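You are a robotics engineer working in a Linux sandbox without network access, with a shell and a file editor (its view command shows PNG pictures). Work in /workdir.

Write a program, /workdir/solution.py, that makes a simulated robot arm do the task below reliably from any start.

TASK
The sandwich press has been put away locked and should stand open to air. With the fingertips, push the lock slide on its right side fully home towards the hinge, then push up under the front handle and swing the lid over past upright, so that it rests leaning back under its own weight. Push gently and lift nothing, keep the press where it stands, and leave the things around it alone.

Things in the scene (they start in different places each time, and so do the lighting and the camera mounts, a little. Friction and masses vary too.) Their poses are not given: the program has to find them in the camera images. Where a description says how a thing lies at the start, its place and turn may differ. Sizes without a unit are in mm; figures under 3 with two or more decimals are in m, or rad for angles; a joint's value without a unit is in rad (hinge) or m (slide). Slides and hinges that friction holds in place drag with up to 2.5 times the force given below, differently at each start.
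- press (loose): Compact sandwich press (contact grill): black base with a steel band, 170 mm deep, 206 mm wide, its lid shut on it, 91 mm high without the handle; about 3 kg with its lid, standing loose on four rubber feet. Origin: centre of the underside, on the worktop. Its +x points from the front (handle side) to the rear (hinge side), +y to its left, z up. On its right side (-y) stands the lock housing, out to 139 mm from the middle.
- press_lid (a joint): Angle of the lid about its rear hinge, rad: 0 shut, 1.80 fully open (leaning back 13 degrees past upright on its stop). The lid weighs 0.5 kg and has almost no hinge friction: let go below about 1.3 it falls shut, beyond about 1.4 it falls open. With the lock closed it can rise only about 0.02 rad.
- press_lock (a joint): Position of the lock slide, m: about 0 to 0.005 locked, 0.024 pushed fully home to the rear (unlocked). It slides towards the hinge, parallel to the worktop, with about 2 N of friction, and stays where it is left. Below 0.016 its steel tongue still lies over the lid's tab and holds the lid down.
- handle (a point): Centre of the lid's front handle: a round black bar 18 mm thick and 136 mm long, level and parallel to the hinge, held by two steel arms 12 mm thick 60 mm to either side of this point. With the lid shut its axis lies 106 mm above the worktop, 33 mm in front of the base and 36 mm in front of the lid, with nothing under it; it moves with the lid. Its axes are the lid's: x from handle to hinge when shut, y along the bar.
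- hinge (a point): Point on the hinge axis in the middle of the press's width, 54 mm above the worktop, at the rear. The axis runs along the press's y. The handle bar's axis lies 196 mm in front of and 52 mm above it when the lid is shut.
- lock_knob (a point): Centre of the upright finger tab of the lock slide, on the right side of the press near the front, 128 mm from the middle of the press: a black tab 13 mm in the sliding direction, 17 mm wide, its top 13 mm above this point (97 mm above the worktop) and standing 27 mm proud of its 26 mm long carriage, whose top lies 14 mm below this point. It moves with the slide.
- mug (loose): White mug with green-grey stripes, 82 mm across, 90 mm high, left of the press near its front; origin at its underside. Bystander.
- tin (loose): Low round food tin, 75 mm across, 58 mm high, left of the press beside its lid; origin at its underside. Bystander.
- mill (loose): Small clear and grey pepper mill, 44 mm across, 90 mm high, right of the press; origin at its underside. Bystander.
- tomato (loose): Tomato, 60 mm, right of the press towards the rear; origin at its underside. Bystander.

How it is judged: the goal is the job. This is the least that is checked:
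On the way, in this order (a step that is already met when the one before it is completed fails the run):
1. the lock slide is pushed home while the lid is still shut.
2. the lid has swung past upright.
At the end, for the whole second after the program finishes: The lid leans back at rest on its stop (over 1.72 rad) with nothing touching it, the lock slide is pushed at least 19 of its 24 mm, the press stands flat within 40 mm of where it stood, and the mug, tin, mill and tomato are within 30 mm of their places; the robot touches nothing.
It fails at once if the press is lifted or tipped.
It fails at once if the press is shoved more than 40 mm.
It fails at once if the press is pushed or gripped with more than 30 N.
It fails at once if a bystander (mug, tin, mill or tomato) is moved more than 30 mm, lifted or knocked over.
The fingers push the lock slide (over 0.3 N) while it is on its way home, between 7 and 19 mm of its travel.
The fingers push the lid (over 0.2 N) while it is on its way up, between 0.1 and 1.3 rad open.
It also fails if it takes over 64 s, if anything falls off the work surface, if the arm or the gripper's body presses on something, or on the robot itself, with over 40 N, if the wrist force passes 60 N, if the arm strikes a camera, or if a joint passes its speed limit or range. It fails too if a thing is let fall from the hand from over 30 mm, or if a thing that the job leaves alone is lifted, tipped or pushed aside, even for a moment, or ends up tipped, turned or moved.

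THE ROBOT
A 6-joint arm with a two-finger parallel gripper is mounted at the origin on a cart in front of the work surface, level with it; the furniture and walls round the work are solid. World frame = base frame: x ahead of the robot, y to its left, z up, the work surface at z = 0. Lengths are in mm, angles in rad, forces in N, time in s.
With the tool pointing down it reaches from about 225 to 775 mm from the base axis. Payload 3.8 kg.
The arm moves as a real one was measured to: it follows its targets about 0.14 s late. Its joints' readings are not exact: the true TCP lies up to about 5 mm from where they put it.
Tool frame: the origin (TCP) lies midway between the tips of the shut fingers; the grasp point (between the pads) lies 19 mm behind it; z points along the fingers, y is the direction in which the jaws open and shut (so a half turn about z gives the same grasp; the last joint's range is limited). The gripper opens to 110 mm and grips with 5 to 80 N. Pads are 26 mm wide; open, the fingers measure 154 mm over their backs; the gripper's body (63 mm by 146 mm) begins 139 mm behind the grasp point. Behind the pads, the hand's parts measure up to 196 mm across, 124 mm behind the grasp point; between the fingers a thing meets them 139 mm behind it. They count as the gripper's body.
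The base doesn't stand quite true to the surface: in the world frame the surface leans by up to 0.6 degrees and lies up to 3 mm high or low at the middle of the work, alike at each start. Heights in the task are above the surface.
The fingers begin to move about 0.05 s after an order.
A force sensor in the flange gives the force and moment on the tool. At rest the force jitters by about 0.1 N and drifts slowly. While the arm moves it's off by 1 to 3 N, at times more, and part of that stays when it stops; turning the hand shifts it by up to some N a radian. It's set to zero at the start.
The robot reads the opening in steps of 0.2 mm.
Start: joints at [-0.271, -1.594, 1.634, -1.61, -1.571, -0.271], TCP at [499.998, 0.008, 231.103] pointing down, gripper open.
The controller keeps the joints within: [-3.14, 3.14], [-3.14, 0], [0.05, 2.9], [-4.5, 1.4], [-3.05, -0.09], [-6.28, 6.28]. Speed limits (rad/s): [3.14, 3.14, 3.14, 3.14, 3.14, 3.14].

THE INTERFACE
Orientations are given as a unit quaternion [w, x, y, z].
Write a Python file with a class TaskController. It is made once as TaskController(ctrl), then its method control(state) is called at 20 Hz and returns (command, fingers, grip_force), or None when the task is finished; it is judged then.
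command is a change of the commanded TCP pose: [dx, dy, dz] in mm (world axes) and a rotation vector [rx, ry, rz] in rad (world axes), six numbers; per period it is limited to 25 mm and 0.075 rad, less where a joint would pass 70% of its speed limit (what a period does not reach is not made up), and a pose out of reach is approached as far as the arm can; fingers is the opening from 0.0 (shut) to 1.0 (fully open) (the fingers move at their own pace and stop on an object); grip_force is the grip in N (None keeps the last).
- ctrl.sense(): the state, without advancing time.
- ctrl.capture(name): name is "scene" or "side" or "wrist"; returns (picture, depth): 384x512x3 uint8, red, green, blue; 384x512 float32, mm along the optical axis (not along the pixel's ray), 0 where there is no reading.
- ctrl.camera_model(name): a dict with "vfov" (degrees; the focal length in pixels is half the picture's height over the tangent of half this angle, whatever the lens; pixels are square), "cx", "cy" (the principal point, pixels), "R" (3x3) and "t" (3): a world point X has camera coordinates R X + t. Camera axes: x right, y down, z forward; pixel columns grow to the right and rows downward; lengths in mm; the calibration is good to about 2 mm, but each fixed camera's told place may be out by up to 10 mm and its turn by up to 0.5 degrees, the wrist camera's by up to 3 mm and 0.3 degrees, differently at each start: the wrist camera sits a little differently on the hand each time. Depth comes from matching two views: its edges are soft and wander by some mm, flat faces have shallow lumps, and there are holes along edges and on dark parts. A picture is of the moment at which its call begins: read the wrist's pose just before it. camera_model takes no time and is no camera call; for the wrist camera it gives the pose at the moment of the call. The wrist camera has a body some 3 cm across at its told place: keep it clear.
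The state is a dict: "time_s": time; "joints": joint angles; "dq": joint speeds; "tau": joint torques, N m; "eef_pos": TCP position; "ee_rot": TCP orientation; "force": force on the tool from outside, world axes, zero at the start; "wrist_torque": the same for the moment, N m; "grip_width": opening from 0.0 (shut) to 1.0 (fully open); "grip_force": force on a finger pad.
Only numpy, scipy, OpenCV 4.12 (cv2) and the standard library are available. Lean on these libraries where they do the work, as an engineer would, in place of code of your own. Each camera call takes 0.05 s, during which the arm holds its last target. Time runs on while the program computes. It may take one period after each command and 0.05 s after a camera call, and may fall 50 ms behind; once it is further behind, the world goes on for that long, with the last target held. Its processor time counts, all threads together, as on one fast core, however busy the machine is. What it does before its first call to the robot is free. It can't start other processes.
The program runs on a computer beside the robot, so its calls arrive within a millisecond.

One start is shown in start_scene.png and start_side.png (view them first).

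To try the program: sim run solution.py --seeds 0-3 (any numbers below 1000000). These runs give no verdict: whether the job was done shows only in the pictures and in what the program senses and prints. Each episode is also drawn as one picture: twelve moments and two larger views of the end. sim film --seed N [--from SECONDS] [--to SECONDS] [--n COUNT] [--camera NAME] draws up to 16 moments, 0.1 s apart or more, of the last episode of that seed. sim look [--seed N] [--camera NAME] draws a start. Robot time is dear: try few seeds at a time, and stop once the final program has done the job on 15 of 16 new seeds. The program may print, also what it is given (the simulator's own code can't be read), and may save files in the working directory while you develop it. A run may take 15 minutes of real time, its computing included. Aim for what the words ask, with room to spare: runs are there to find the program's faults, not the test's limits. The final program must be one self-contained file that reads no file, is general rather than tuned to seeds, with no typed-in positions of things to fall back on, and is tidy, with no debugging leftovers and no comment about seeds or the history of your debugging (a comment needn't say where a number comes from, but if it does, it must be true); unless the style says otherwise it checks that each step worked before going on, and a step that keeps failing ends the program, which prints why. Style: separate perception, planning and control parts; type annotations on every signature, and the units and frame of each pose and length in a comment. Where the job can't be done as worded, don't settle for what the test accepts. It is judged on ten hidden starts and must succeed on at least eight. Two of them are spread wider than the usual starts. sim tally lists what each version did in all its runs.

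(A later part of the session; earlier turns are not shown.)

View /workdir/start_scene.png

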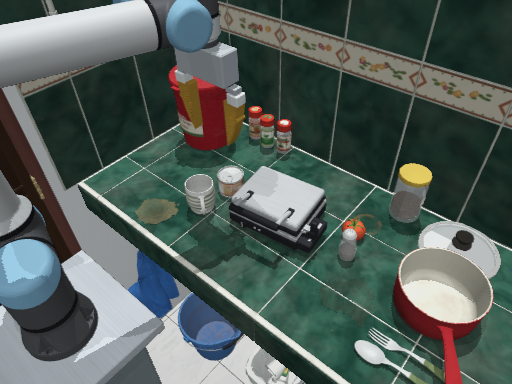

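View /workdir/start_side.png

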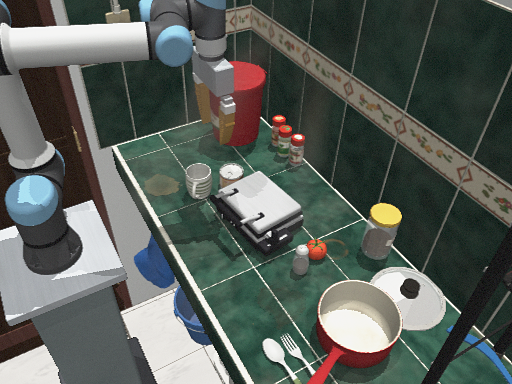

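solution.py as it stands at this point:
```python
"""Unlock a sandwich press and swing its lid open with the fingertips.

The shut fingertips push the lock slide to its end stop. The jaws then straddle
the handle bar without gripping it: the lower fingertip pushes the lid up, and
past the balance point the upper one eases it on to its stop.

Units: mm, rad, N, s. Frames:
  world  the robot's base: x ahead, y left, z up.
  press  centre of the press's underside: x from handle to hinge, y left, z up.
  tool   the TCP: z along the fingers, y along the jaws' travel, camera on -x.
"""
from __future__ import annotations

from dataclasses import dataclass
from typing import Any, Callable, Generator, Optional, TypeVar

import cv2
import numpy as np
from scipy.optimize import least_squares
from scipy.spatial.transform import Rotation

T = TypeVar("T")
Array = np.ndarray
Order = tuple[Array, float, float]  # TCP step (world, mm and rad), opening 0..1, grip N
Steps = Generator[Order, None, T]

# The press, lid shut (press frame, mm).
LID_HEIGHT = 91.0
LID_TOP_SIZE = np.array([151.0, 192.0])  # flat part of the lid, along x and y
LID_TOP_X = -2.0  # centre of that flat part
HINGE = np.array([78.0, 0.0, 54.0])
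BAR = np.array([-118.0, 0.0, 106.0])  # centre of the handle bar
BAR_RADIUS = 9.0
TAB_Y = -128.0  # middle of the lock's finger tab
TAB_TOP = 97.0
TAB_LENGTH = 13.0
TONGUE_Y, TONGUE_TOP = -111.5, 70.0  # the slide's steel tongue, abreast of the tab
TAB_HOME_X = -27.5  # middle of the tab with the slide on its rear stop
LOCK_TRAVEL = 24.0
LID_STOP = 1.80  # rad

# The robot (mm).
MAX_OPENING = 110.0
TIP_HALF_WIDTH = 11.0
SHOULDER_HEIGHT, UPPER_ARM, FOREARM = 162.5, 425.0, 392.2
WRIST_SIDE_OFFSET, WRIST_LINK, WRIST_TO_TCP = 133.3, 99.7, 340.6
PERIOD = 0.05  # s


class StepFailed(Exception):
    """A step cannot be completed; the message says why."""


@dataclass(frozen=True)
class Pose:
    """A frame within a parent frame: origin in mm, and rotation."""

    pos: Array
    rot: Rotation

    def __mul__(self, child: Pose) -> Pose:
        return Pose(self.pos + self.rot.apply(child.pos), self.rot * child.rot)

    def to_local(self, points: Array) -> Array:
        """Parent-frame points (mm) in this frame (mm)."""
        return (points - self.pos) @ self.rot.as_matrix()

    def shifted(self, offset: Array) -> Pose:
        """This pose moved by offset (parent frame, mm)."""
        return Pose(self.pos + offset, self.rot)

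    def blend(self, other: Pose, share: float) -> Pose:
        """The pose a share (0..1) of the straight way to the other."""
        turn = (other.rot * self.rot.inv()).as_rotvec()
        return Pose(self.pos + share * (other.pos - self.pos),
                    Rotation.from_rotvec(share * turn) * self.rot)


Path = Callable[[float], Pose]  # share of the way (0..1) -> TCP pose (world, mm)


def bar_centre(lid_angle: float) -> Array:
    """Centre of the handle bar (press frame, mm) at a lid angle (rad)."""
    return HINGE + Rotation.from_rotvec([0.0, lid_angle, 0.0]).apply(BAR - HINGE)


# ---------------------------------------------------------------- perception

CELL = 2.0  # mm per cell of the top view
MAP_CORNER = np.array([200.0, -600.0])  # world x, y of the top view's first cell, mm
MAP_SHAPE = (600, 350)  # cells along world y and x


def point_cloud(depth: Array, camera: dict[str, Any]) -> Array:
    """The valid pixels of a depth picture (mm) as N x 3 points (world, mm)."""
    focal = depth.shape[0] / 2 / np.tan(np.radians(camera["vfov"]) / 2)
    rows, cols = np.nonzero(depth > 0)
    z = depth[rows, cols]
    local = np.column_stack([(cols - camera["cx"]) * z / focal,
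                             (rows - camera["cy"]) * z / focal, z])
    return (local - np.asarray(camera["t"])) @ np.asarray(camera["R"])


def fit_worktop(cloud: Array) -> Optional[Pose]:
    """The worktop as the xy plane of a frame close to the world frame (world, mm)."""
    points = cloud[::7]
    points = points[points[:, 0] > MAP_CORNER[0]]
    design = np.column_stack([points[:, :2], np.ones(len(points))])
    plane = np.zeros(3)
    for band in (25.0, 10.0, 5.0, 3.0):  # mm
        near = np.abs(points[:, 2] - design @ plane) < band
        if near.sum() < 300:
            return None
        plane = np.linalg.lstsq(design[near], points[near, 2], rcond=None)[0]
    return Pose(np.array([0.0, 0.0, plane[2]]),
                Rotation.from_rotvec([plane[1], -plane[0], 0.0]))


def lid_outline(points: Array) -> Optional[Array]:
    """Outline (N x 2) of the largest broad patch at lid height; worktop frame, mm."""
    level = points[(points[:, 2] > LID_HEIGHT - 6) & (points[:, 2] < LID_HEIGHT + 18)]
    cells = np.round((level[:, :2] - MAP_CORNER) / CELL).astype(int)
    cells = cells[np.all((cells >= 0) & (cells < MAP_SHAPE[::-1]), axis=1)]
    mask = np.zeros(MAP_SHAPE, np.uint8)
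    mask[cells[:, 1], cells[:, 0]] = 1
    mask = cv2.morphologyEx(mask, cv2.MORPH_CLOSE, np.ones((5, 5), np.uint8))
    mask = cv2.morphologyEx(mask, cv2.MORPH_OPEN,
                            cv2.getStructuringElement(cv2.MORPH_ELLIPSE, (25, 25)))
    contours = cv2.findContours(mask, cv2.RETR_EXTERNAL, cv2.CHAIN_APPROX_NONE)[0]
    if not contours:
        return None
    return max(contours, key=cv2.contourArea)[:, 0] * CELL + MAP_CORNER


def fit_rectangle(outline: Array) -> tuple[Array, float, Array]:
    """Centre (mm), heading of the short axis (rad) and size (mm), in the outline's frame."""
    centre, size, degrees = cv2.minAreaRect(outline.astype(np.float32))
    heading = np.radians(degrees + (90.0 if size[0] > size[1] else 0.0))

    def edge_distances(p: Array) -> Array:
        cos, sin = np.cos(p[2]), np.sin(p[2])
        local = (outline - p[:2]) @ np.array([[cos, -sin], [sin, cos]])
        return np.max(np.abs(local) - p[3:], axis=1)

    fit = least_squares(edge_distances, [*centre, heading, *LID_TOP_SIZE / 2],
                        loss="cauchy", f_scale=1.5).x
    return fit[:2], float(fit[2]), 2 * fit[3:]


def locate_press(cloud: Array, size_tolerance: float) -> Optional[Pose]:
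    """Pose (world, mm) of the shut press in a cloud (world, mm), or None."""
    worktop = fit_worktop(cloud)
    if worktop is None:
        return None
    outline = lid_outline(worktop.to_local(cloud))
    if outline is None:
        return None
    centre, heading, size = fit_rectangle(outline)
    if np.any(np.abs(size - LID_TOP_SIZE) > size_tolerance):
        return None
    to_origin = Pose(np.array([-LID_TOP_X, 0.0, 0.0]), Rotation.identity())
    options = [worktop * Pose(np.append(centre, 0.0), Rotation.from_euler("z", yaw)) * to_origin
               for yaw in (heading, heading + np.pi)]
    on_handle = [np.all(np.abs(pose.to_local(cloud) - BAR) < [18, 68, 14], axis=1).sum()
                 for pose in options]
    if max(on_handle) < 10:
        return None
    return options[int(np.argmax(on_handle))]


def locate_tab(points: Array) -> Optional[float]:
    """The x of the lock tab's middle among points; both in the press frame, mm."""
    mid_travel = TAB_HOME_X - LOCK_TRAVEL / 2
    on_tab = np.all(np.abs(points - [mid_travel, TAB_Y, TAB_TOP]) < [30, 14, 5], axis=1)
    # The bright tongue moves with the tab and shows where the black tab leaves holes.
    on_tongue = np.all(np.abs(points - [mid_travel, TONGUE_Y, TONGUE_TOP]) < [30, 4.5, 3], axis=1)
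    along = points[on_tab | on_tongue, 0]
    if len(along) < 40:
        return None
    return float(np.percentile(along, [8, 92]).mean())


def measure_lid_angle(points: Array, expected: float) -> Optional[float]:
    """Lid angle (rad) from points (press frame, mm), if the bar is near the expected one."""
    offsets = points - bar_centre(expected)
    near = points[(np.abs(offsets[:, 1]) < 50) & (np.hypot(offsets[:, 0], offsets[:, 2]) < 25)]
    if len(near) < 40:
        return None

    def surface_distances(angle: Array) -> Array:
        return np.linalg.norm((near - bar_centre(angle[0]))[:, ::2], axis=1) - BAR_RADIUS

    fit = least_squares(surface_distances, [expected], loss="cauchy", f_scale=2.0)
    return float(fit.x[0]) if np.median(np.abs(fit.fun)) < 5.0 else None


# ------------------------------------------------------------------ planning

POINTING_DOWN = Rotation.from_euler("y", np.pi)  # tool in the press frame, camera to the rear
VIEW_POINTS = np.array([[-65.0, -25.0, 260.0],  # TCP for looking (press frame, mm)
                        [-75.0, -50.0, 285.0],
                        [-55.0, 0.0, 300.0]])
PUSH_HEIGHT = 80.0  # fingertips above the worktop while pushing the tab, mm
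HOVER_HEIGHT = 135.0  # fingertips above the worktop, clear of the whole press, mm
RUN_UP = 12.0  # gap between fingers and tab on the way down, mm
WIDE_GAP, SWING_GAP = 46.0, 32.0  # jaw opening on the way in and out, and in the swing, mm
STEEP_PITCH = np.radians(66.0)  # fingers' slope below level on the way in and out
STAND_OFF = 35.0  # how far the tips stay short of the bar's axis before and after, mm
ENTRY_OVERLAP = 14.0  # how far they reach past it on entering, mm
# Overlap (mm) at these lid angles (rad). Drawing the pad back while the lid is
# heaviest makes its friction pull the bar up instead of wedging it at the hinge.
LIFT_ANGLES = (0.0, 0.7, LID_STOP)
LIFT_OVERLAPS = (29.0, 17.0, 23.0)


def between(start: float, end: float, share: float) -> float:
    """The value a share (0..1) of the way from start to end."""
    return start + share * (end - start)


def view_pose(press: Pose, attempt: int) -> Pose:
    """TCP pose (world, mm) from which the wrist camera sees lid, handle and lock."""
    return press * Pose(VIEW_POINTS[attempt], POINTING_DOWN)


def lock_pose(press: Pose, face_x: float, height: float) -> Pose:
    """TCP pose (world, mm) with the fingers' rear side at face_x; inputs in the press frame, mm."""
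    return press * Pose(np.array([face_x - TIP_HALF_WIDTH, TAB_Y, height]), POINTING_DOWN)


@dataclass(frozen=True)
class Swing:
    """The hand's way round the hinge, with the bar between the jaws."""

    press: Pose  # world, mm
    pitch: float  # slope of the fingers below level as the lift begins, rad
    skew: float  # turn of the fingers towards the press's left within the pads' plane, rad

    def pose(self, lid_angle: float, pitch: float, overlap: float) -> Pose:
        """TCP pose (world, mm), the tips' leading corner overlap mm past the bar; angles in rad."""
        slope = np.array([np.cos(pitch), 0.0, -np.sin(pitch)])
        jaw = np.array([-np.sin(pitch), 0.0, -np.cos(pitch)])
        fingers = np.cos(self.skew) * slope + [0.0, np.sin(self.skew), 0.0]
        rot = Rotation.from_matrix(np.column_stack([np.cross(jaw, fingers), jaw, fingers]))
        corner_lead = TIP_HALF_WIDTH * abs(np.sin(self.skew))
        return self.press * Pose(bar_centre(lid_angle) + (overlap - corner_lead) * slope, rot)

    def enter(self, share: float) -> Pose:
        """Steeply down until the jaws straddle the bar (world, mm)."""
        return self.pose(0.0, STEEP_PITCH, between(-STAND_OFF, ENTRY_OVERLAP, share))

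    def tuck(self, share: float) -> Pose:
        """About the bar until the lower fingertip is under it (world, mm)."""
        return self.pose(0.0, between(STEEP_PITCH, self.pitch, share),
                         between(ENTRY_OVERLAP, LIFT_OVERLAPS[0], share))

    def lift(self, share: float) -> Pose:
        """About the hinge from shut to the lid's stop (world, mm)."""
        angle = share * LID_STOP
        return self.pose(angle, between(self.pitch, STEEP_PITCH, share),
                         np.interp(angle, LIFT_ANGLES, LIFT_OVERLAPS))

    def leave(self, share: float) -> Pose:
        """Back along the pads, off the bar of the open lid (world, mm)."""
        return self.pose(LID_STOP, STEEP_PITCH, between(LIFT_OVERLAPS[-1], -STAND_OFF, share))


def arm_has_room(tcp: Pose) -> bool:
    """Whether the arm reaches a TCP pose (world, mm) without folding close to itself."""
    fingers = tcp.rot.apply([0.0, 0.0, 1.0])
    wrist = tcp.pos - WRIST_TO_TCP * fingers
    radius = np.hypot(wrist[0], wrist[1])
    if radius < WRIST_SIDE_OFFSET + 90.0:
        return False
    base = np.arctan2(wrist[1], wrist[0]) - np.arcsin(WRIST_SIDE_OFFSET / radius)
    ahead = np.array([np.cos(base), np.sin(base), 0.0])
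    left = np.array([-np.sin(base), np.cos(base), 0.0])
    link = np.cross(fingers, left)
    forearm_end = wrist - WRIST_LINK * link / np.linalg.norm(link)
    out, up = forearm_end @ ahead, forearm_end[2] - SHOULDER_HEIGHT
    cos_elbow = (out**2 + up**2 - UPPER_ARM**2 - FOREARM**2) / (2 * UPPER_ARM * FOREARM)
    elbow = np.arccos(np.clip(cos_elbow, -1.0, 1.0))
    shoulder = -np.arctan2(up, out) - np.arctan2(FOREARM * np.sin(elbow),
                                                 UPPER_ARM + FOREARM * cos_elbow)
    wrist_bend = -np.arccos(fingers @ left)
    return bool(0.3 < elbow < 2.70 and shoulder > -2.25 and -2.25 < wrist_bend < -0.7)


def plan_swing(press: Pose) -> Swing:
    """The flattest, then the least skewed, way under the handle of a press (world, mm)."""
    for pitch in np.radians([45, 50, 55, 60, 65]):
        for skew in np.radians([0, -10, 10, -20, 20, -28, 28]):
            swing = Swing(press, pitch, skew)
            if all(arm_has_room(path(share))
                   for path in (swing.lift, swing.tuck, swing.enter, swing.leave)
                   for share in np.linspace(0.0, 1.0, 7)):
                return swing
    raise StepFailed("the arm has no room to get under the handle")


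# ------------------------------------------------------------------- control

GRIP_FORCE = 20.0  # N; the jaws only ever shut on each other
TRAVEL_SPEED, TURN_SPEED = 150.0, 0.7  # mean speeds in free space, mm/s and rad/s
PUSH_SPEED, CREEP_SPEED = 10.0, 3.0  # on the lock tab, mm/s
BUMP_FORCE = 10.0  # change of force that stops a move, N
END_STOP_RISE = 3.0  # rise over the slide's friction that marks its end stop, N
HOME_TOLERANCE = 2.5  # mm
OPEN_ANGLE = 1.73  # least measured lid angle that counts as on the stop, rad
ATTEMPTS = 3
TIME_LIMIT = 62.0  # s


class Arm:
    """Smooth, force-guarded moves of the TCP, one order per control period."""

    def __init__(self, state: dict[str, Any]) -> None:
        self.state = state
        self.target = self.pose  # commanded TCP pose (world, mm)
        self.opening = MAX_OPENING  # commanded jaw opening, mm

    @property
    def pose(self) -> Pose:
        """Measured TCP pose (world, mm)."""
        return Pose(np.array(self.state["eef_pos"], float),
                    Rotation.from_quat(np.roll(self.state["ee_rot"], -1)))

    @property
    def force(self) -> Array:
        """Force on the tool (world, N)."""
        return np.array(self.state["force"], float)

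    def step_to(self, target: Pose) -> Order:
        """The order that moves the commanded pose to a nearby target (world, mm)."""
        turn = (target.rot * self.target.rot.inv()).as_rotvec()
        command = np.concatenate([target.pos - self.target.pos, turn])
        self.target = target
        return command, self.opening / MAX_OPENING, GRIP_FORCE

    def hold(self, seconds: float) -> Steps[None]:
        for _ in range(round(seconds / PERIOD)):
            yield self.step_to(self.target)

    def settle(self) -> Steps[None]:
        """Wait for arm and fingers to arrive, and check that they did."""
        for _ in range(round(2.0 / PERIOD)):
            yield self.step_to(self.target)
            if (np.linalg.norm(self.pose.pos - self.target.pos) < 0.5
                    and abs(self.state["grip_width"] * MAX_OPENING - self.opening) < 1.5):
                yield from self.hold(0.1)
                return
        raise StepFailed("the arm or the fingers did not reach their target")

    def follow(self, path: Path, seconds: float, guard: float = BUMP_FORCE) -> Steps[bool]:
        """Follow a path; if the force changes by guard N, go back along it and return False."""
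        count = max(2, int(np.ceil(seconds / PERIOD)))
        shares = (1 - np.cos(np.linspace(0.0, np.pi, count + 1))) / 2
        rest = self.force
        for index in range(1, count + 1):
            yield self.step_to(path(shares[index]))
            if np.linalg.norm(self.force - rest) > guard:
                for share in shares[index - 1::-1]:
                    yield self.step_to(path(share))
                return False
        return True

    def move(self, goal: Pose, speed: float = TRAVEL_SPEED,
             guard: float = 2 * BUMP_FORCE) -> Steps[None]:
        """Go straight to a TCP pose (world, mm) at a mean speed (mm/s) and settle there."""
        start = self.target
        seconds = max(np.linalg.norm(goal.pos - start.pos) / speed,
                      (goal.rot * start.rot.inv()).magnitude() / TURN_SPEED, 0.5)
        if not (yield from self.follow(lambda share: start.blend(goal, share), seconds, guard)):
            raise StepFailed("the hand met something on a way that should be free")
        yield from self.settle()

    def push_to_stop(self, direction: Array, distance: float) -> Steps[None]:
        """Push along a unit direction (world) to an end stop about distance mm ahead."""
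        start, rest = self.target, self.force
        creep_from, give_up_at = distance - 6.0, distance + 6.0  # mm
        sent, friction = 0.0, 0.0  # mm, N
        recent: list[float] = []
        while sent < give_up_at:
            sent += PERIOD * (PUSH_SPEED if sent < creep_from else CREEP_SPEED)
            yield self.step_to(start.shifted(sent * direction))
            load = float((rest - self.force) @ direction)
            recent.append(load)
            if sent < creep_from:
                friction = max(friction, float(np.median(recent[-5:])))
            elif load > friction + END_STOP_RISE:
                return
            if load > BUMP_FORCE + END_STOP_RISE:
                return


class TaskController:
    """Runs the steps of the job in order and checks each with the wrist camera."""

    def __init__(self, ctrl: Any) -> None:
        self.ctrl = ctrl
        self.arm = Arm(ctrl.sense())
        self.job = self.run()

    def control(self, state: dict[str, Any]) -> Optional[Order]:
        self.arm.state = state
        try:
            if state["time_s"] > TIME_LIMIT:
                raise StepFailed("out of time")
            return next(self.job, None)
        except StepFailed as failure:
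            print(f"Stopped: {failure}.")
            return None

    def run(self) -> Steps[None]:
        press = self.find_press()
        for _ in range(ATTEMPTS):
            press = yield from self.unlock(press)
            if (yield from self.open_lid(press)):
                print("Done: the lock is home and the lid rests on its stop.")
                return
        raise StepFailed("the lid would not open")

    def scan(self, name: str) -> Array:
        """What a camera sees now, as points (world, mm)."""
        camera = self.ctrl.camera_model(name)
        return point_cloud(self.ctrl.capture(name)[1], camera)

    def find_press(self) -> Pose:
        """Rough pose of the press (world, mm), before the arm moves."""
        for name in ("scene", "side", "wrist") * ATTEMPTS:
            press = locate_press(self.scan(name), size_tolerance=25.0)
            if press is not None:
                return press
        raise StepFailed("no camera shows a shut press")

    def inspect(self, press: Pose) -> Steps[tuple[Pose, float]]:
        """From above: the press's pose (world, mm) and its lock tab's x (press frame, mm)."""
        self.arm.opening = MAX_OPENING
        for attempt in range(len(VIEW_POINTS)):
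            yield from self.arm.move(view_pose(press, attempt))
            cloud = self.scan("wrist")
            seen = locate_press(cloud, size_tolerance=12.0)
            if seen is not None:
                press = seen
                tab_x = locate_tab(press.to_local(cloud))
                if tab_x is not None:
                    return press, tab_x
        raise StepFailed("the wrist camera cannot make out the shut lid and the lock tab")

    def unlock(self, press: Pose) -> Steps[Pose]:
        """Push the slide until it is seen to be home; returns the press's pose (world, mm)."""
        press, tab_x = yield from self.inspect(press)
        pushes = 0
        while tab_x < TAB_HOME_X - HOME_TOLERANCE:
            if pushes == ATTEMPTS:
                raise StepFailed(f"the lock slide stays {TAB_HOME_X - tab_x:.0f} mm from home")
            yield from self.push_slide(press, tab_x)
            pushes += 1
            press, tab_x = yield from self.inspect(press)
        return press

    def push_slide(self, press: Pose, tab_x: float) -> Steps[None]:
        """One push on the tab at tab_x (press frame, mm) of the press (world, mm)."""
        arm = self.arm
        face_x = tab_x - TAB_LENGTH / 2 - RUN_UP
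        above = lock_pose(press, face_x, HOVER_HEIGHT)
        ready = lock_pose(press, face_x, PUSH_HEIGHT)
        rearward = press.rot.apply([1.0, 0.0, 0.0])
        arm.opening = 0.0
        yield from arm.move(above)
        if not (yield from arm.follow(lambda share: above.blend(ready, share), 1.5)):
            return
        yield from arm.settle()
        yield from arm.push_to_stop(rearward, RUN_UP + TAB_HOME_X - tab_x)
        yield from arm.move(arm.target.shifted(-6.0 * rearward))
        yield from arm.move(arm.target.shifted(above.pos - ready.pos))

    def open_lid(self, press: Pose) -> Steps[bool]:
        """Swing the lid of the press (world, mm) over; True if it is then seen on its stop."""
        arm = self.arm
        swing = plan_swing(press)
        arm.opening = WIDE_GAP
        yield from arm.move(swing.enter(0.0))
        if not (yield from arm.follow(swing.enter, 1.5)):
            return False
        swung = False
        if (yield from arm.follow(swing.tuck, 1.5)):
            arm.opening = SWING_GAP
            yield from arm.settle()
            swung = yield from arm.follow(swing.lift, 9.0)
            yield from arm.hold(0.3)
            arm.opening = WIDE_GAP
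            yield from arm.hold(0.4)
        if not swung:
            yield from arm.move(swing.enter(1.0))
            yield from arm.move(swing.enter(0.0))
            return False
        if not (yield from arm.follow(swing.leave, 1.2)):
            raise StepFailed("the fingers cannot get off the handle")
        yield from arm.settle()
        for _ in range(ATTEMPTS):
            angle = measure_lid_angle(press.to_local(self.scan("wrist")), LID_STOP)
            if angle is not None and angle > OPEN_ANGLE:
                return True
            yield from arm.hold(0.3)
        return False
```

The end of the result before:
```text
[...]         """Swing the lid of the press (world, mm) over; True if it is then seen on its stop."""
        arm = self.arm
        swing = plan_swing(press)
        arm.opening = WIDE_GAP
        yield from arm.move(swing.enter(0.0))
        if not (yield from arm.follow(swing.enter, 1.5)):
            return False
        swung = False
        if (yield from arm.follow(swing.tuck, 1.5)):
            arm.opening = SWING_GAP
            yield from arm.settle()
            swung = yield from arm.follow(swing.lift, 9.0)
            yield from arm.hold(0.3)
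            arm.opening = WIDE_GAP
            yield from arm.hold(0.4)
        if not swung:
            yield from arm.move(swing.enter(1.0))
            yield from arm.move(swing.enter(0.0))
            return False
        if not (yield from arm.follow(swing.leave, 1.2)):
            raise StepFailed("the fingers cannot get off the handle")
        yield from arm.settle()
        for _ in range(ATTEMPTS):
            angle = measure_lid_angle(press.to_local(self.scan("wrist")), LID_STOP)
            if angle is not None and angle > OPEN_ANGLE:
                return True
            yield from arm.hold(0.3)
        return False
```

```bash
cd /workdir; python3 - <<'E'
s=open('solution.py').read()
def rep(a,b):
    global s
    assert s.count(a)==1,a
    s=s.replace(a,b)
rep("TAB_HOME_X = -27.5","TAB_HOME_X = -28.0")
rep("[151.0, 192.0]","[151.0, 190.0]")
rep("TRAVEL_SPEED, TURN_SPEED = 150.0, 0.7","TRAVEL_SPEED, TURN_SPEED = 120.0, 0.55")
rep('''BUMP_FORCE = 10.0  # change of force that stops a move, N
END_STOP_RISE = 3.0  # rise over the slide's friction that marks its end stop, N
HOME_TOLERANCE = 2.5  # mm
''','''BUMP_FORCE = 10.0  # change of force that stops a move near the press, N
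TRAVEL_BUMP_FORCE = 20.0  # the same in free space, where turning the hand shifts the reading, N
END_STOP_FORCE = 6.5  # least load that can be the slide's end stop and not its friction, N
END_STOP_RISE = 2.5  # least rise over the friction felt on the way there, N
MAX_PUSH_FORCE = 13.0  # N
HOME_TOLERANCE = 3.0  # mm
''')
rep('''    def move(self, goal: Pose, speed: float = TRAVEL_SPEED,
             guard: float = 2 * BUMP_FORCE) -> Steps[None]:
        """Go straight to a TCP pose (world, mm) at a mean speed (mm/s) and settle there."""''','''    def move(self, goal: Pose) -> Steps[None]:
        """Go straight to a TCP pose (world, mm) and settle there."""''')
rep("start.pos) / speed,","start.pos) / TRAVEL_SPEED,")
rep("self.follow(lambda share: start.blend(goal, share), seconds, guard)","self.follow(partial(start.blend, goal), seconds, TRAVEL_BUMP_FORCE)")
rep("arm.follow(lambda share: above.blend(ready, share), 1.5)","arm.follow(partial(above.blend, ready), 1.5)")
rep("from typing","from functools import partial\nfrom typing")
rep('''            elif load > friction + END_STOP_RISE:
                return
            if load > BUMP_FORCE + END_STOP_RISE:
''','''            elif load > max(friction + END_STOP_RISE, END_STOP_FORCE):
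                return
            if load > MAX_PUSH_FORCE:
''')
rep('''    def hold(self, seconds: float) -> Steps[None]:
''','''    def hold(self, seconds: float) -> Steps[None]:
        """Keep the commanded pose for a while."""
''')
a=s.index("    def run(self)"); b=s.index("    def scan(")
s=s[:a]+'''    def run(self) -> Steps[None]:
        """The whole job; it starts over only while the lid is known to be shut."""
        press = self.find_shut_press()
        if press is None:
            raise StepFailed("no camera shows a shut press")
        for _ in range(ATTEMPTS):
            press, slide = yield from self.unlock(press)
            if not (yield from self.swing_lid(plan_swing(press))):
                continue
            angle = yield from self.confirm_open(press)
            if angle is not None:
                print(f"Done: lock slide seen at {slide:.0f} mm, lid at {angle:.2f} rad.")
                return
            press = self.find_shut_press()
            if press is None:
                raise StepFailed("the lid is seen neither on its stop nor shut")
        raise StepFailed("the lid would not open")

'''+s[b:]
rep('''    def find_press(self) -> Pose:
        """Rough pose of the press (world, mm), before the arm moves."""''','''    def find_shut_press(self) -> Optional[Pose]:
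        """Rough pose of the press (world, mm) if a camera sees it with its lid shut."""''')
rep('''                return press
        raise StepFailed("no camera shows a shut press")''','''                return press
        return None''')
rep('''    def unlock(self, press: Pose) -> Steps[Pose]:
        """Push the slide until it is seen to be home; returns the press's pose (world, mm)."""''','''    def unlock(self, press: Pose) -> Steps[tuple[Pose, float]]:
        """Push until the slide is seen home; returns the press (world, mm) and the slide (mm)."""''')
rep('''self.inspect(press)
        return press
''','''self.inspect(press)
        return press, LOCK_TRAVEL + tab_x - TAB_HOME_X
''')
s=s[:s.index("    def open_lid")]+'''    def swing_lid(self, swing: Swing) -> Steps[bool]:
        """Swing the lid over and let go; if it resists, set it down, back out and return False."""
        arm = self.arm
        arm.opening = WIDE_GAP
        yield from arm.move(swing.enter(0.0))
        if not (yield from arm.follow(swing.enter, 1.5)):
            return False
        swung = False
        if (yield from arm.follow(swing.tuck, 1.5)):
            arm.opening = SWING_GAP
            yield from arm.settle()
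            swung = yield from arm.follow(swing.lift, 9.0)
            yield from arm.hold(0.3)
            arm.opening = WIDE_GAP
            yield from arm.settle()
        if not swung:
            yield from arm.move(swing.enter(1.0))
            yield from arm.move(swing.enter(0.0))
            return False
        if not (yield from arm.follow(swing.leave, 1.2)):
            raise StepFailed("the fingers cannot get off the handle")
        yield from arm.settle()
        return True

    def confirm_open(self, press: Pose) -> Steps[Optional[float]]:
        """The lid's angle (rad) if the press (world, mm) is seen with it on its stop."""
        for _ in range(ATTEMPTS):
            angle = measure_lid_angle(press.to_local(self.scan("wrist")), LID_STOP)
            if angle is not None and angle > OPEN_ANGLE:
                return angle
            yield from self.arm.hold(0.3)
        return None
'''
rep('''    def control(self, state: dict[str, Any]) -> Optional[Order]:
''','''    def control(self, state: dict[str, Any]) -> Optional[Order]:
        """The order for this period, or None once the job is done or given up."""
''')
open('solution.py','w').write(s)
E
awk 'length>100' solution.py
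cat > fault.py <<'E'

# ---- fault injection: first push stops 5 mm short, first lift is aborted early
_p,_f=Arm.push_to_stop,Arm.follow
n={'p':0,'l':0}
def push(s,d,dist):
    n['p']+=1; print('push',n['p'],'t',s.state['time_s'],'dist %.1f'%dist)
    yield from _p(s,d,dist-11 if n['p']==1 else dist)
def follow(s,path,sec,guard=BUMP_FORCE):
    if getattr(path,'__name__','')=='lift':
        n['l']+=1; print('lift',n['l'],'t',s.state['time_s'])
        if n['l']==1: guard=2.5
    return (yield from _f(s,path,sec,guard))
Arm.push_to_stop,Arm.follow=push,follow
E
cat solution.py fault.py > dev.py; sim run dev.py --seeds 5
```

```text
seed 5: ran (46.6 s)
  peaks (forces smoothed over 0.04 s; joint_speed as a share of its limit): {'wrist_N': 3.47, 'joint_speed': 0.51}
  printed:
    push 1 t 4.75 dist 34.3
    lift 1 t 20.2
    lift 2 t 34.2
    Done: lock slide seen at 22 mm, lid at 1.79 rad.
seed 5 drawn, picture: /workdir/pics/film_16_5.png
1 run
```

```bash
cd /workdir; python3 - <<'E'
s=open('solution.py').read()
def rep(a,b):
    global s
    assert s.count(a)==1,a
    s=s.replace(a,b)
rep('''distance: float) -> Steps[None]:
        """Push along a unit direction (world) to an end stop about distance mm ahead."""''','''distance: float) -> Steps[bool]:
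        """Push along a unit direction (world); True on feeling a stop about distance mm ahead."""''')
rep('''END_STOP_FORCE):
                return
            if load > MAX_PUSH_FORCE:
                return
''','''END_STOP_FORCE):
                return True
            if load > MAX_PUSH_FORCE:
                break
        return False
''')
a=s.index("    def unlock("); b=s.index("        arm = self.arm\n        face_x")
s=s[:a]+'''    def unlock(self, press: Pose) -> Steps[tuple[Pose, float]]:
        """Push until the slide is felt and seen home; gives press (world, mm) and slide (mm)."""
        press, tab_x = yield from self.inspect(press)
        for _ in range(ATTEMPTS):
            felt_stop = yield from self.push_slide(press, tab_x)
            press, tab_x = yield from self.inspect(press)
            if felt_stop and tab_x > TAB_HOME_X - HOME_TOLERANCE:
                return press, LOCK_TRAVEL + tab_x - TAB_HOME_X
        raise StepFailed("the lock slide would not go home against its end stop")

    def push_slide(self, press: Pose, tab_x: float) -> Steps[bool]:
        """Push the tab at tab_x (press frame, mm) once; True if an end stop was felt."""
'''+s[b:]
rep('''1.5)):
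            return
        yield from arm.settle()
        yield from arm.push_to_stop''','''1.5)):
            return False
        yield from arm.settle()
        felt_stop = yield from arm.push_to_stop''')
rep("above.pos - ready.pos))\n","above.pos - ready.pos))\n        return felt_stop\n")
open('solution.py','w').write(s)
E
sed -i 's/    yield from _p(s,d,dist-11 if n\[.p.\]==1 else dist)/    r=yield from _p(s,d,dist-11 if n["p"]==1 else dist); print(r); return r/; s/guard=2.5/pass/' fault.py
cat solution.py fault.py > dev.py; sim run dev.py --seeds 5; sim run solution.py --seeds 100-107
```

```text
seed 5: ran (41.3 s)
  peaks (forces smoothed over 0.04 s; joint_speed as a share of its limit): {'wrist_N': 8.1, 'joint_speed': 0.25}
  printed:
    push 1 t 4.75 dist 34.3
    False
    push 2 t 17.15 dist 13.2
    True
    lift 1 t 28.9
    Done: lock slide seen at 24 mm, lid at 1.80 rad.
seed 5 drawn, picture: /workdir/pics/film_17_5.png
1 run
seed 100: ran (31.45 s, 0.05 s of it while the program computed)
  peaks (forces smoothed over 0.04 s; joint_speed as a share of its limit): {'wrist_N': 10.62, 'joint_speed': 0.26}
  printed:
    Done: lock slide seen at 24 mm, lid at 1.80 rad.
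seed 101: ran (31.95 s)
  peaks (forces smoothed over 0.04 s; joint_speed as a share of its limit): {'wrist_N': 9.07, 'joint_speed': 0.34}
  printed:
    Done: lock slide seen at 23 mm, lid at 1.80 rad.
seed 102: ran (30.9 s)
  peaks (forces smoothed over 0.04 s; joint_speed as a share of its limit): {'wrist_N': 9.12, 'joint_speed': 0.33}
  printed:
    Done: lock slide seen at 24 mm, lid at 1.80 rad.
seed 103: ran (32.9 s)
  peaks (forces smoothed over 0.04 s; joint_speed as a share of its limit): {'wrist_N': 8.65, 'joint_speed': 0.34}
  printed:
    Done: lock slide seen at 24 mm, lid at 1.80 rad.
seed 104: ran (32.2 s)
  peaks (forces smoothed over 0.04 s; joint_speed as a share of its limit): {'wrist_N': 9.51, 'joint_speed': 0.26}
  printed:
    Done: lock slide seen at 23 mm, lid at 1.80 rad.
seed 105: ran (30.6 s)
  peaks (forces smoothed over 0.04 s; joint_speed as a share of its limit): {'wrist_N': 7.6, 'joint_speed': 0.26}
  printed:
    Done: lock slide seen at 24 mm, lid at 1.80 rad.
seed 106: ran (32.35 s)
  peaks (forces smoothed over 0.04 s; joint_speed as a share of its limit): {'wrist_N': 9.42, 'joint_speed': 0.28}
  printed:
    Done: lock slide seen at 24 mm, lid at 1.80 rad.
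seed 107: ran (31.25 s)
  peaks (forces smoothed over 0.04 s; joint_speed as a share of its limit): {'wrist_N': 7.21, 'joint_speed': 0.35}
  printed:
    Done: lock slide seen at 24 mm, lid at 1.81 rad.
seed 100 drawn, picture: /workdir/pics/film_25_100.png
seed 101 drawn, picture: /workdir/pics/film_25_101.png
seed 102 drawn, picture: /workdir/pics/film_25_102.png
seed 103 drawn, picture: /workdir/pics/film_25_103.png
seed 104 drawn, picture: /workdir/pics/film_25_104.png
seed 105 drawn, picture: /workdir/pics/film_25_105.png
seed 106 drawn, picture: /workdir/pics/film_25_106.png
seed 107 drawn, picture: /workdir/pics/film_25_107.png
8 run
```

```bash
cd /workdir; sim run solution.py --seeds 108-115 | grep -v drawn; python3 - <<'E'
import cv2,glob,numpy as np
for j,r in enumerate((range(100,108),range(108,116))):
    T=[]
    for s in r:
        im=cv2.imread(glob.glob(f'pics/film_*_{s}.png')[0])
        a=im[40:190,60:260]; b=im[490:640,960:1160]
        t=np.hstack([cv2.resize(a,(480,360),interpolation=2),cv2.resize(b,(480,360),interpolation=2)])
        cv2.putText(t,str(s),(5,25),0,.8,(0,255,255),2); T.append(t)
    cv2.imwrite(f'pics/ends{j}.png',np.vstack([np.hstack(T[i:i+2]) for i in range(0,8,2)]))
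E
sim tally
```

View /workdir/pics/ends0.png

View /workdir/pics/ends1.png

```text
seed 108: ran (31.7 s)
  peaks (forces smoothed over 0.04 s; joint_speed as a share of its limit): {'wrist_N': 8.24, 'joint_speed': 0.26}
  printed:
    Done: lock slide seen at 23 mm, lid at 1.81 rad.
seed 109: ran (30.9 s)
  peaks (forces smoothed over 0.04 s; joint_speed as a share of its limit): {'wrist_N': 10.07, 'joint_speed': 0.26}
  printed:
    Done: lock slide seen at 23 mm, lid at 1.80 rad.
seed 110: ran (31.55 s)
  peaks (forces smoothed over 0.04 s; joint_speed as a share of its limit): {'wrist_N': 9.14, 'joint_speed': 0.3}
  printed:
    Done: lock slide seen at 24 mm, lid at 1.81 rad.
seed 111: ran (31.4 s)
  peaks (forces smoothed over 0.04 s; joint_speed as a share of its limit): {'wrist_N': 7.13, 'joint_speed': 0.34}
  printed:
    Done: lock slide seen at 26 mm, lid at 1.81 rad.
seed 112: ran (31.6 s)
  peaks (forces smoothed over 0.04 s; joint_speed as a share of its limit): {'wrist_N': 7.6, 'joint_speed': 0.25}
  printed:
    Done: lock slide seen at 24 mm, lid at 1.80 rad.
seed 113: ran (30.85 s)
  peaks (forces smoothed over 0.04 s; joint_speed as a share of its limit): {'wrist_N': 8.12, 'joint_speed': 0.32}
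  printed:
    Done: lock slide seen at 22 mm, lid at 1.79 rad.
seed 114: ran (31.7 s)
  peaks (forces smoothed over 0.04 s; joint_speed as a share of its limit): {'wrist_N': 9.21, 'joint_speed': 0.32}
  printed:
    Done: lock slide seen at 25 mm, lid at 1.81 rad.
seed 115: ran (31.05 s)
  peaks (forces smoothed over 0.04 s; joint_speed as a share of its limit): {'wrist_N': 10.35, 'joint_speed': 0.33}
  printed:
    Done: lock slide seen at 24 mm, lid at 1.80 rad.
8 run
version 1, grab.py: 8 runs, on seeds 0-7; peak wrist force 0 N, highest fall 0 mm, largest shift of a thing to be left alone 0 mm
version 2, grab2.py: 1 runs, on seeds 2; peak wrist force 0 N, highest fall 0 mm, largest shift of a thing to be left alone 0 mm
version 3, dev.py: 2 runs, on seeds 0-1; peak wrist force 10 N, highest fall 0 mm, largest shift of a thing to be left alone 0 mm
version 4, dev.py: 4 runs, on seeds 0-3; peak wrist force 11 N, highest fall 0 mm, largest shift of a thing to be left alone 0 mm
version 5, dev.py: 1 runs, on seeds 5; peak wrist force 4 N, highest fall 0 mm, largest shift of a thing to be left alone 0 mm
version 6, dev.py: 1 runs, on seeds 5; peak wrist force 8 N, highest fall 0 mm, largest shift of a thing to be left alone 0 mm
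version 7, solution.py as it stands: 16 runs, on seeds 100-115; peak wrist force 11 N, highest fall 0 mm, largest shift of a thing to be left alone 0 mm
```

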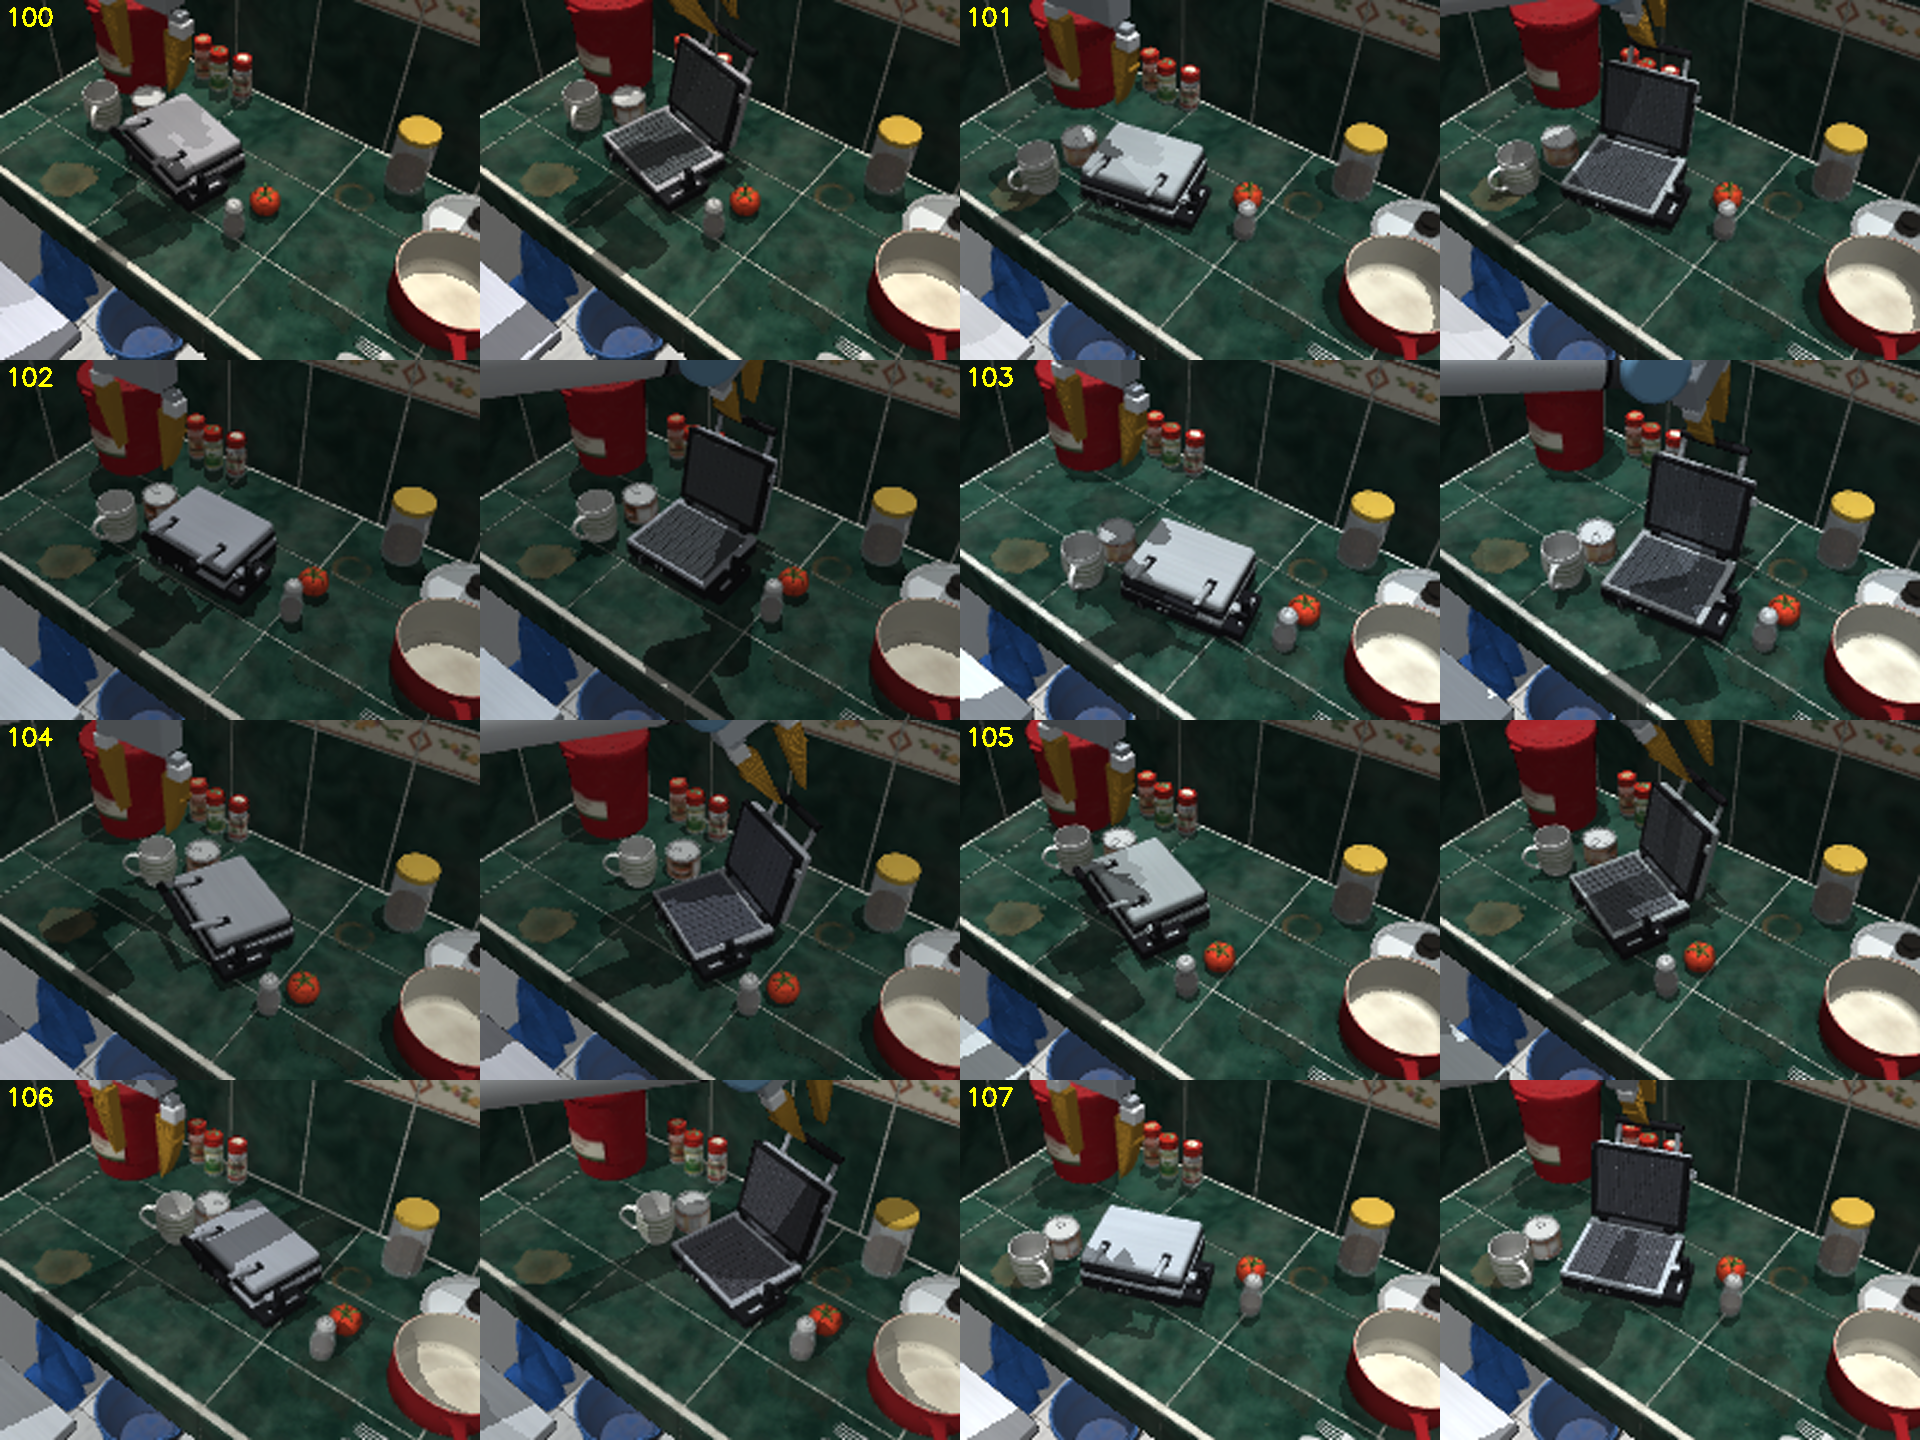

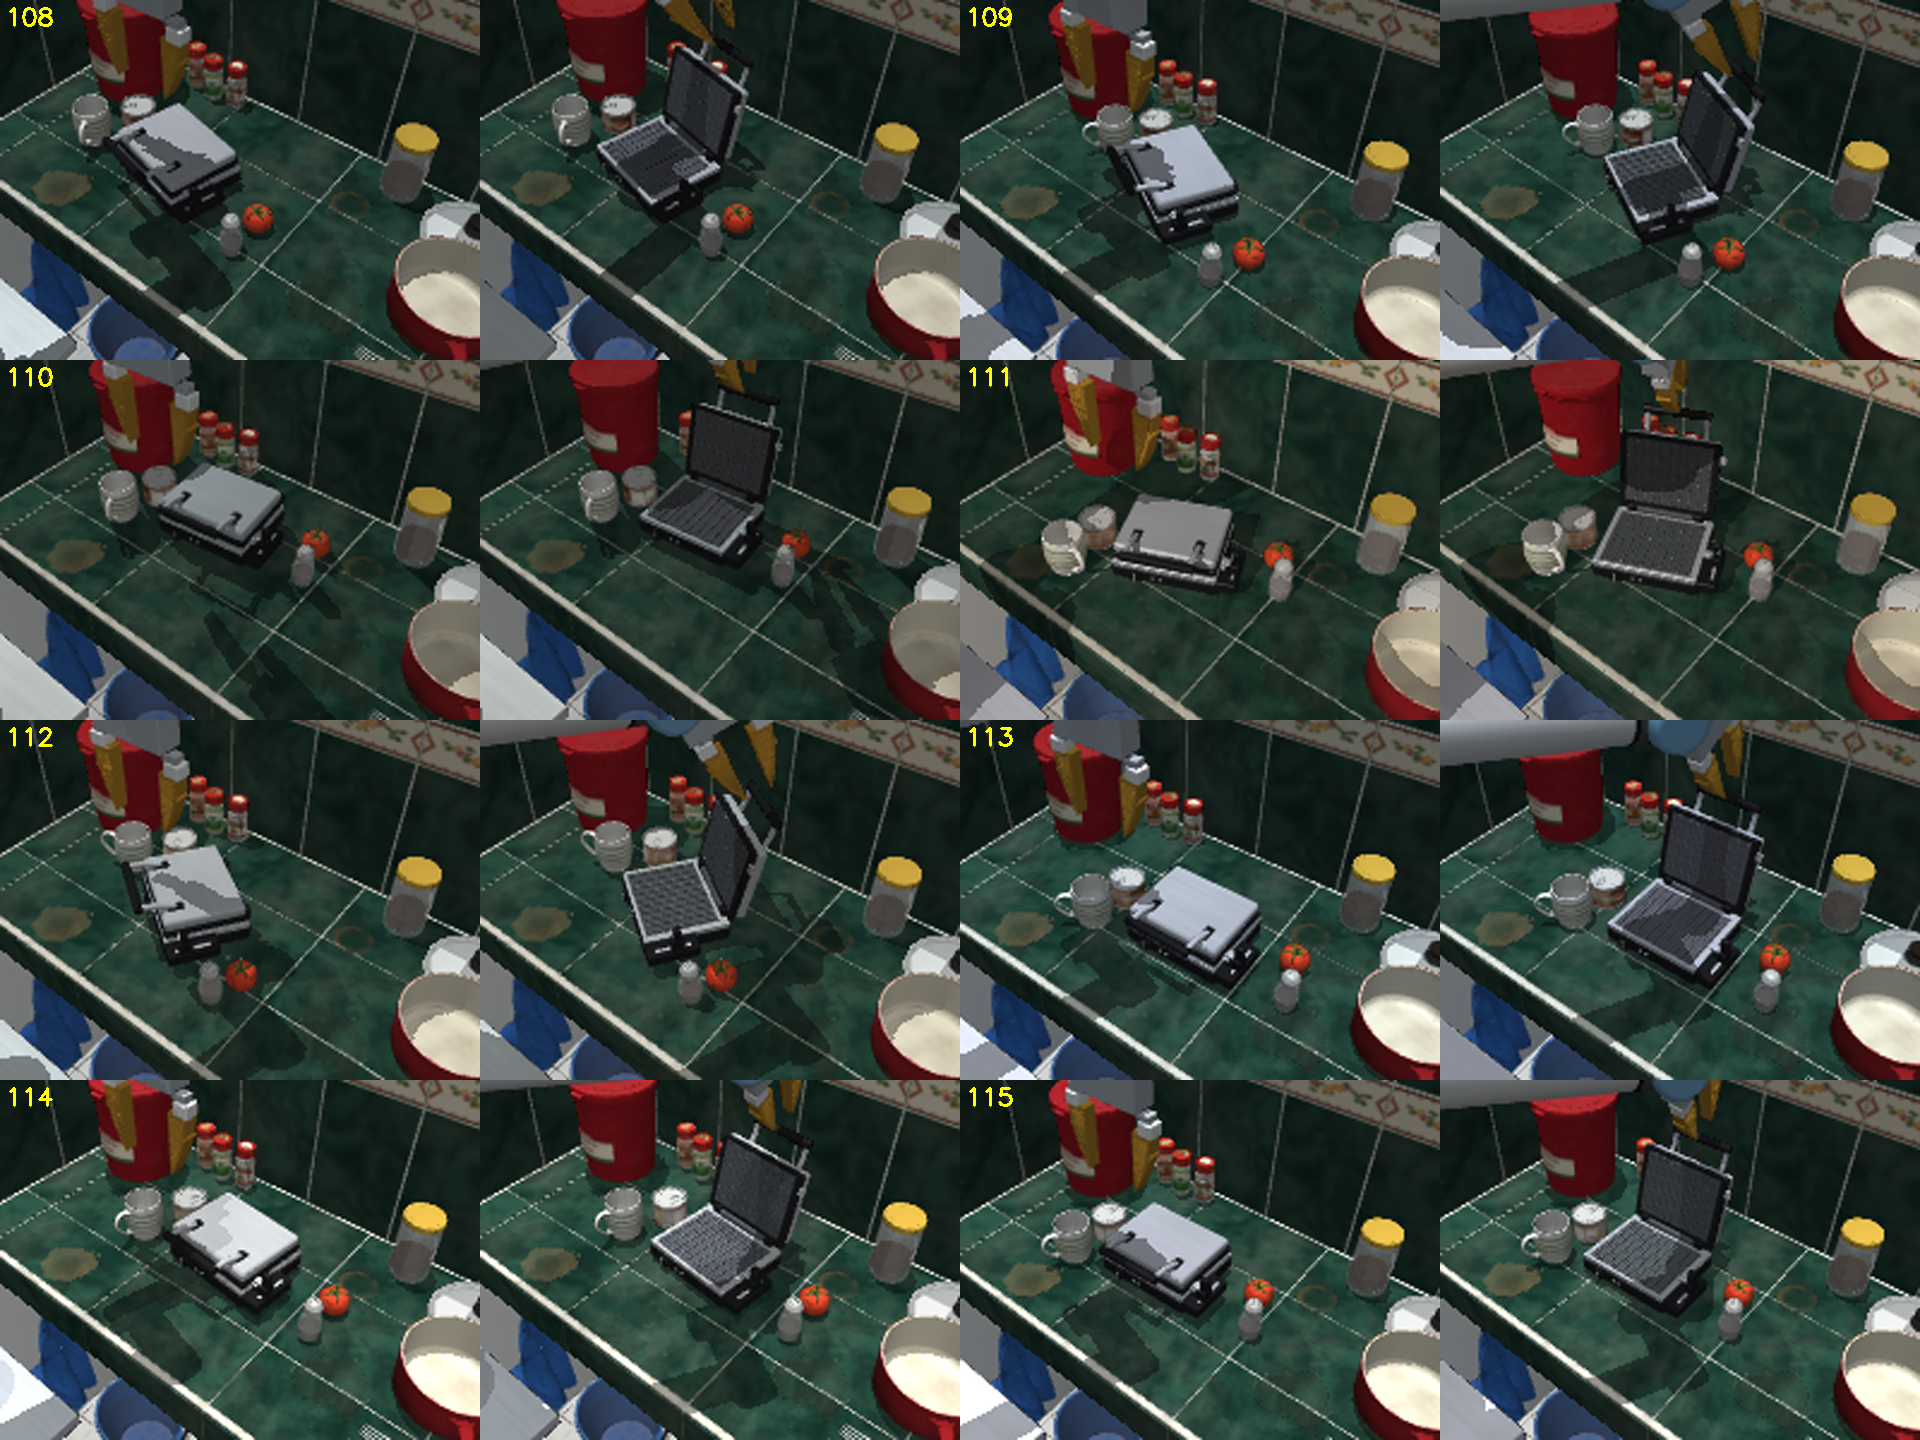

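```bash
cd /workdir; python3 - <<'E'
from solution import *
import collections
r=np.random.default_rng(0); c=collections.Counter()
for _ in range(400):
    p=Pose(np.array([r.uniform(480,630),r.uniform(-240,10),0]),Rotation.from_euler('z',r.uniform(-65,35),degrees=True))
    try: c[round(np.degrees(plan_swing(p).pitch))]+=1
    except StepFailed: c['none']+=1
print(c)
E
rm -rf data __pycache__ dev.py tail.py fault.py grab*.py t[1-4].py tr.py v*.py kin.py summ.py; ls; sed -n 1,60p solution.py; grep -n "print\|seed\|open(" solution.py
```

```text
Counter({45: 390, 50: 10})
pics
solution.py
start_scene.png
start_side.png
"""Unlock a sandwich press and swing its lid open with the fingertips.

The shut fingertips push the lock slide to its end stop. The jaws then straddle
the handle bar without gripping it: the lower fingertip pushes the lid up, and
past the balance point the upper one eases it on to its stop.

Units: mm, rad, N, s. Frames:
  world  the robot's base: x ahead, y left, z up.
  press  centre of the press's underside: x from handle to hinge, y left, z up.
  tool   the TCP: z along the fingers, y along the jaws' travel, camera on -x.
"""
from __future__ import annotations

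from dataclasses import dataclass
from functools import partial
from typing import Any, Callable, Generator, Optional, TypeVar

import cv2
import numpy as np
from scipy.optimize import least_squares
from scipy.spatial.transform import Rotation

T = TypeVar("T")
Array = np.ndarray
Order = tuple[Array, float, float]  # TCP step (world, mm and rad), opening 0..1, grip N
Steps = Generator[Order, None, T]

# The press, lid shut (press frame, mm).
LID_HEIGHT = 91.0
LID_TOP_SIZE = np.array([151.0, 190.0])  # flat part of the lid, along x and y
LID_TOP_X = -2.0  # centre of that flat part
HINGE = np.array([78.0, 0.0, 54.0])
BAR = np.array([-118.0, 0.0, 106.0])  # centre of the handle bar
BAR_RADIUS = 9.0
TAB_Y = -128.0  # middle of the lock's finger tab
TAB_TOP = 97.0
TAB_LENGTH = 13.0
TONGUE_Y, TONGUE_TOP = -111.5, 70.0  # the slide's steel tongue, abreast of the tab
TAB_HOME_X = -28.0  # middle of the tab with the slide on its rear stop
LOCK_TRAVEL = 24.0
LID_STOP = 1.80  # rad

# The robot (mm).
MAX_OPENING = 110.0
TIP_HALF_WIDTH = 11.0
SHOULDER_HEIGHT, UPPER_ARM, FOREARM = 162.5, 425.0, 392.2
WRIST_SIDE_OFFSET, WRIST_LINK, WRIST_TO_TCP = 133.3, 99.7, 340.6
PERIOD = 0.05  # s


class StepFailed(Exception):
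    """A step cannot be completed; the message says why."""


@dataclass(frozen=True)
class Pose:
    """A frame within a parent frame: origin in mm, and rotation."""

    pos: Array
    rot: Rotation
417:            print(f"Stopped: {failure}.")
429:            angle = yield from self.confirm_open(press)
431:                print(f"Done: lock slide seen at {slide:.0f} mm, lid at {angle:.2f} rad.")
516:    def confirm_open(self, press: Pose) -> Steps[Optional[float]]:
```

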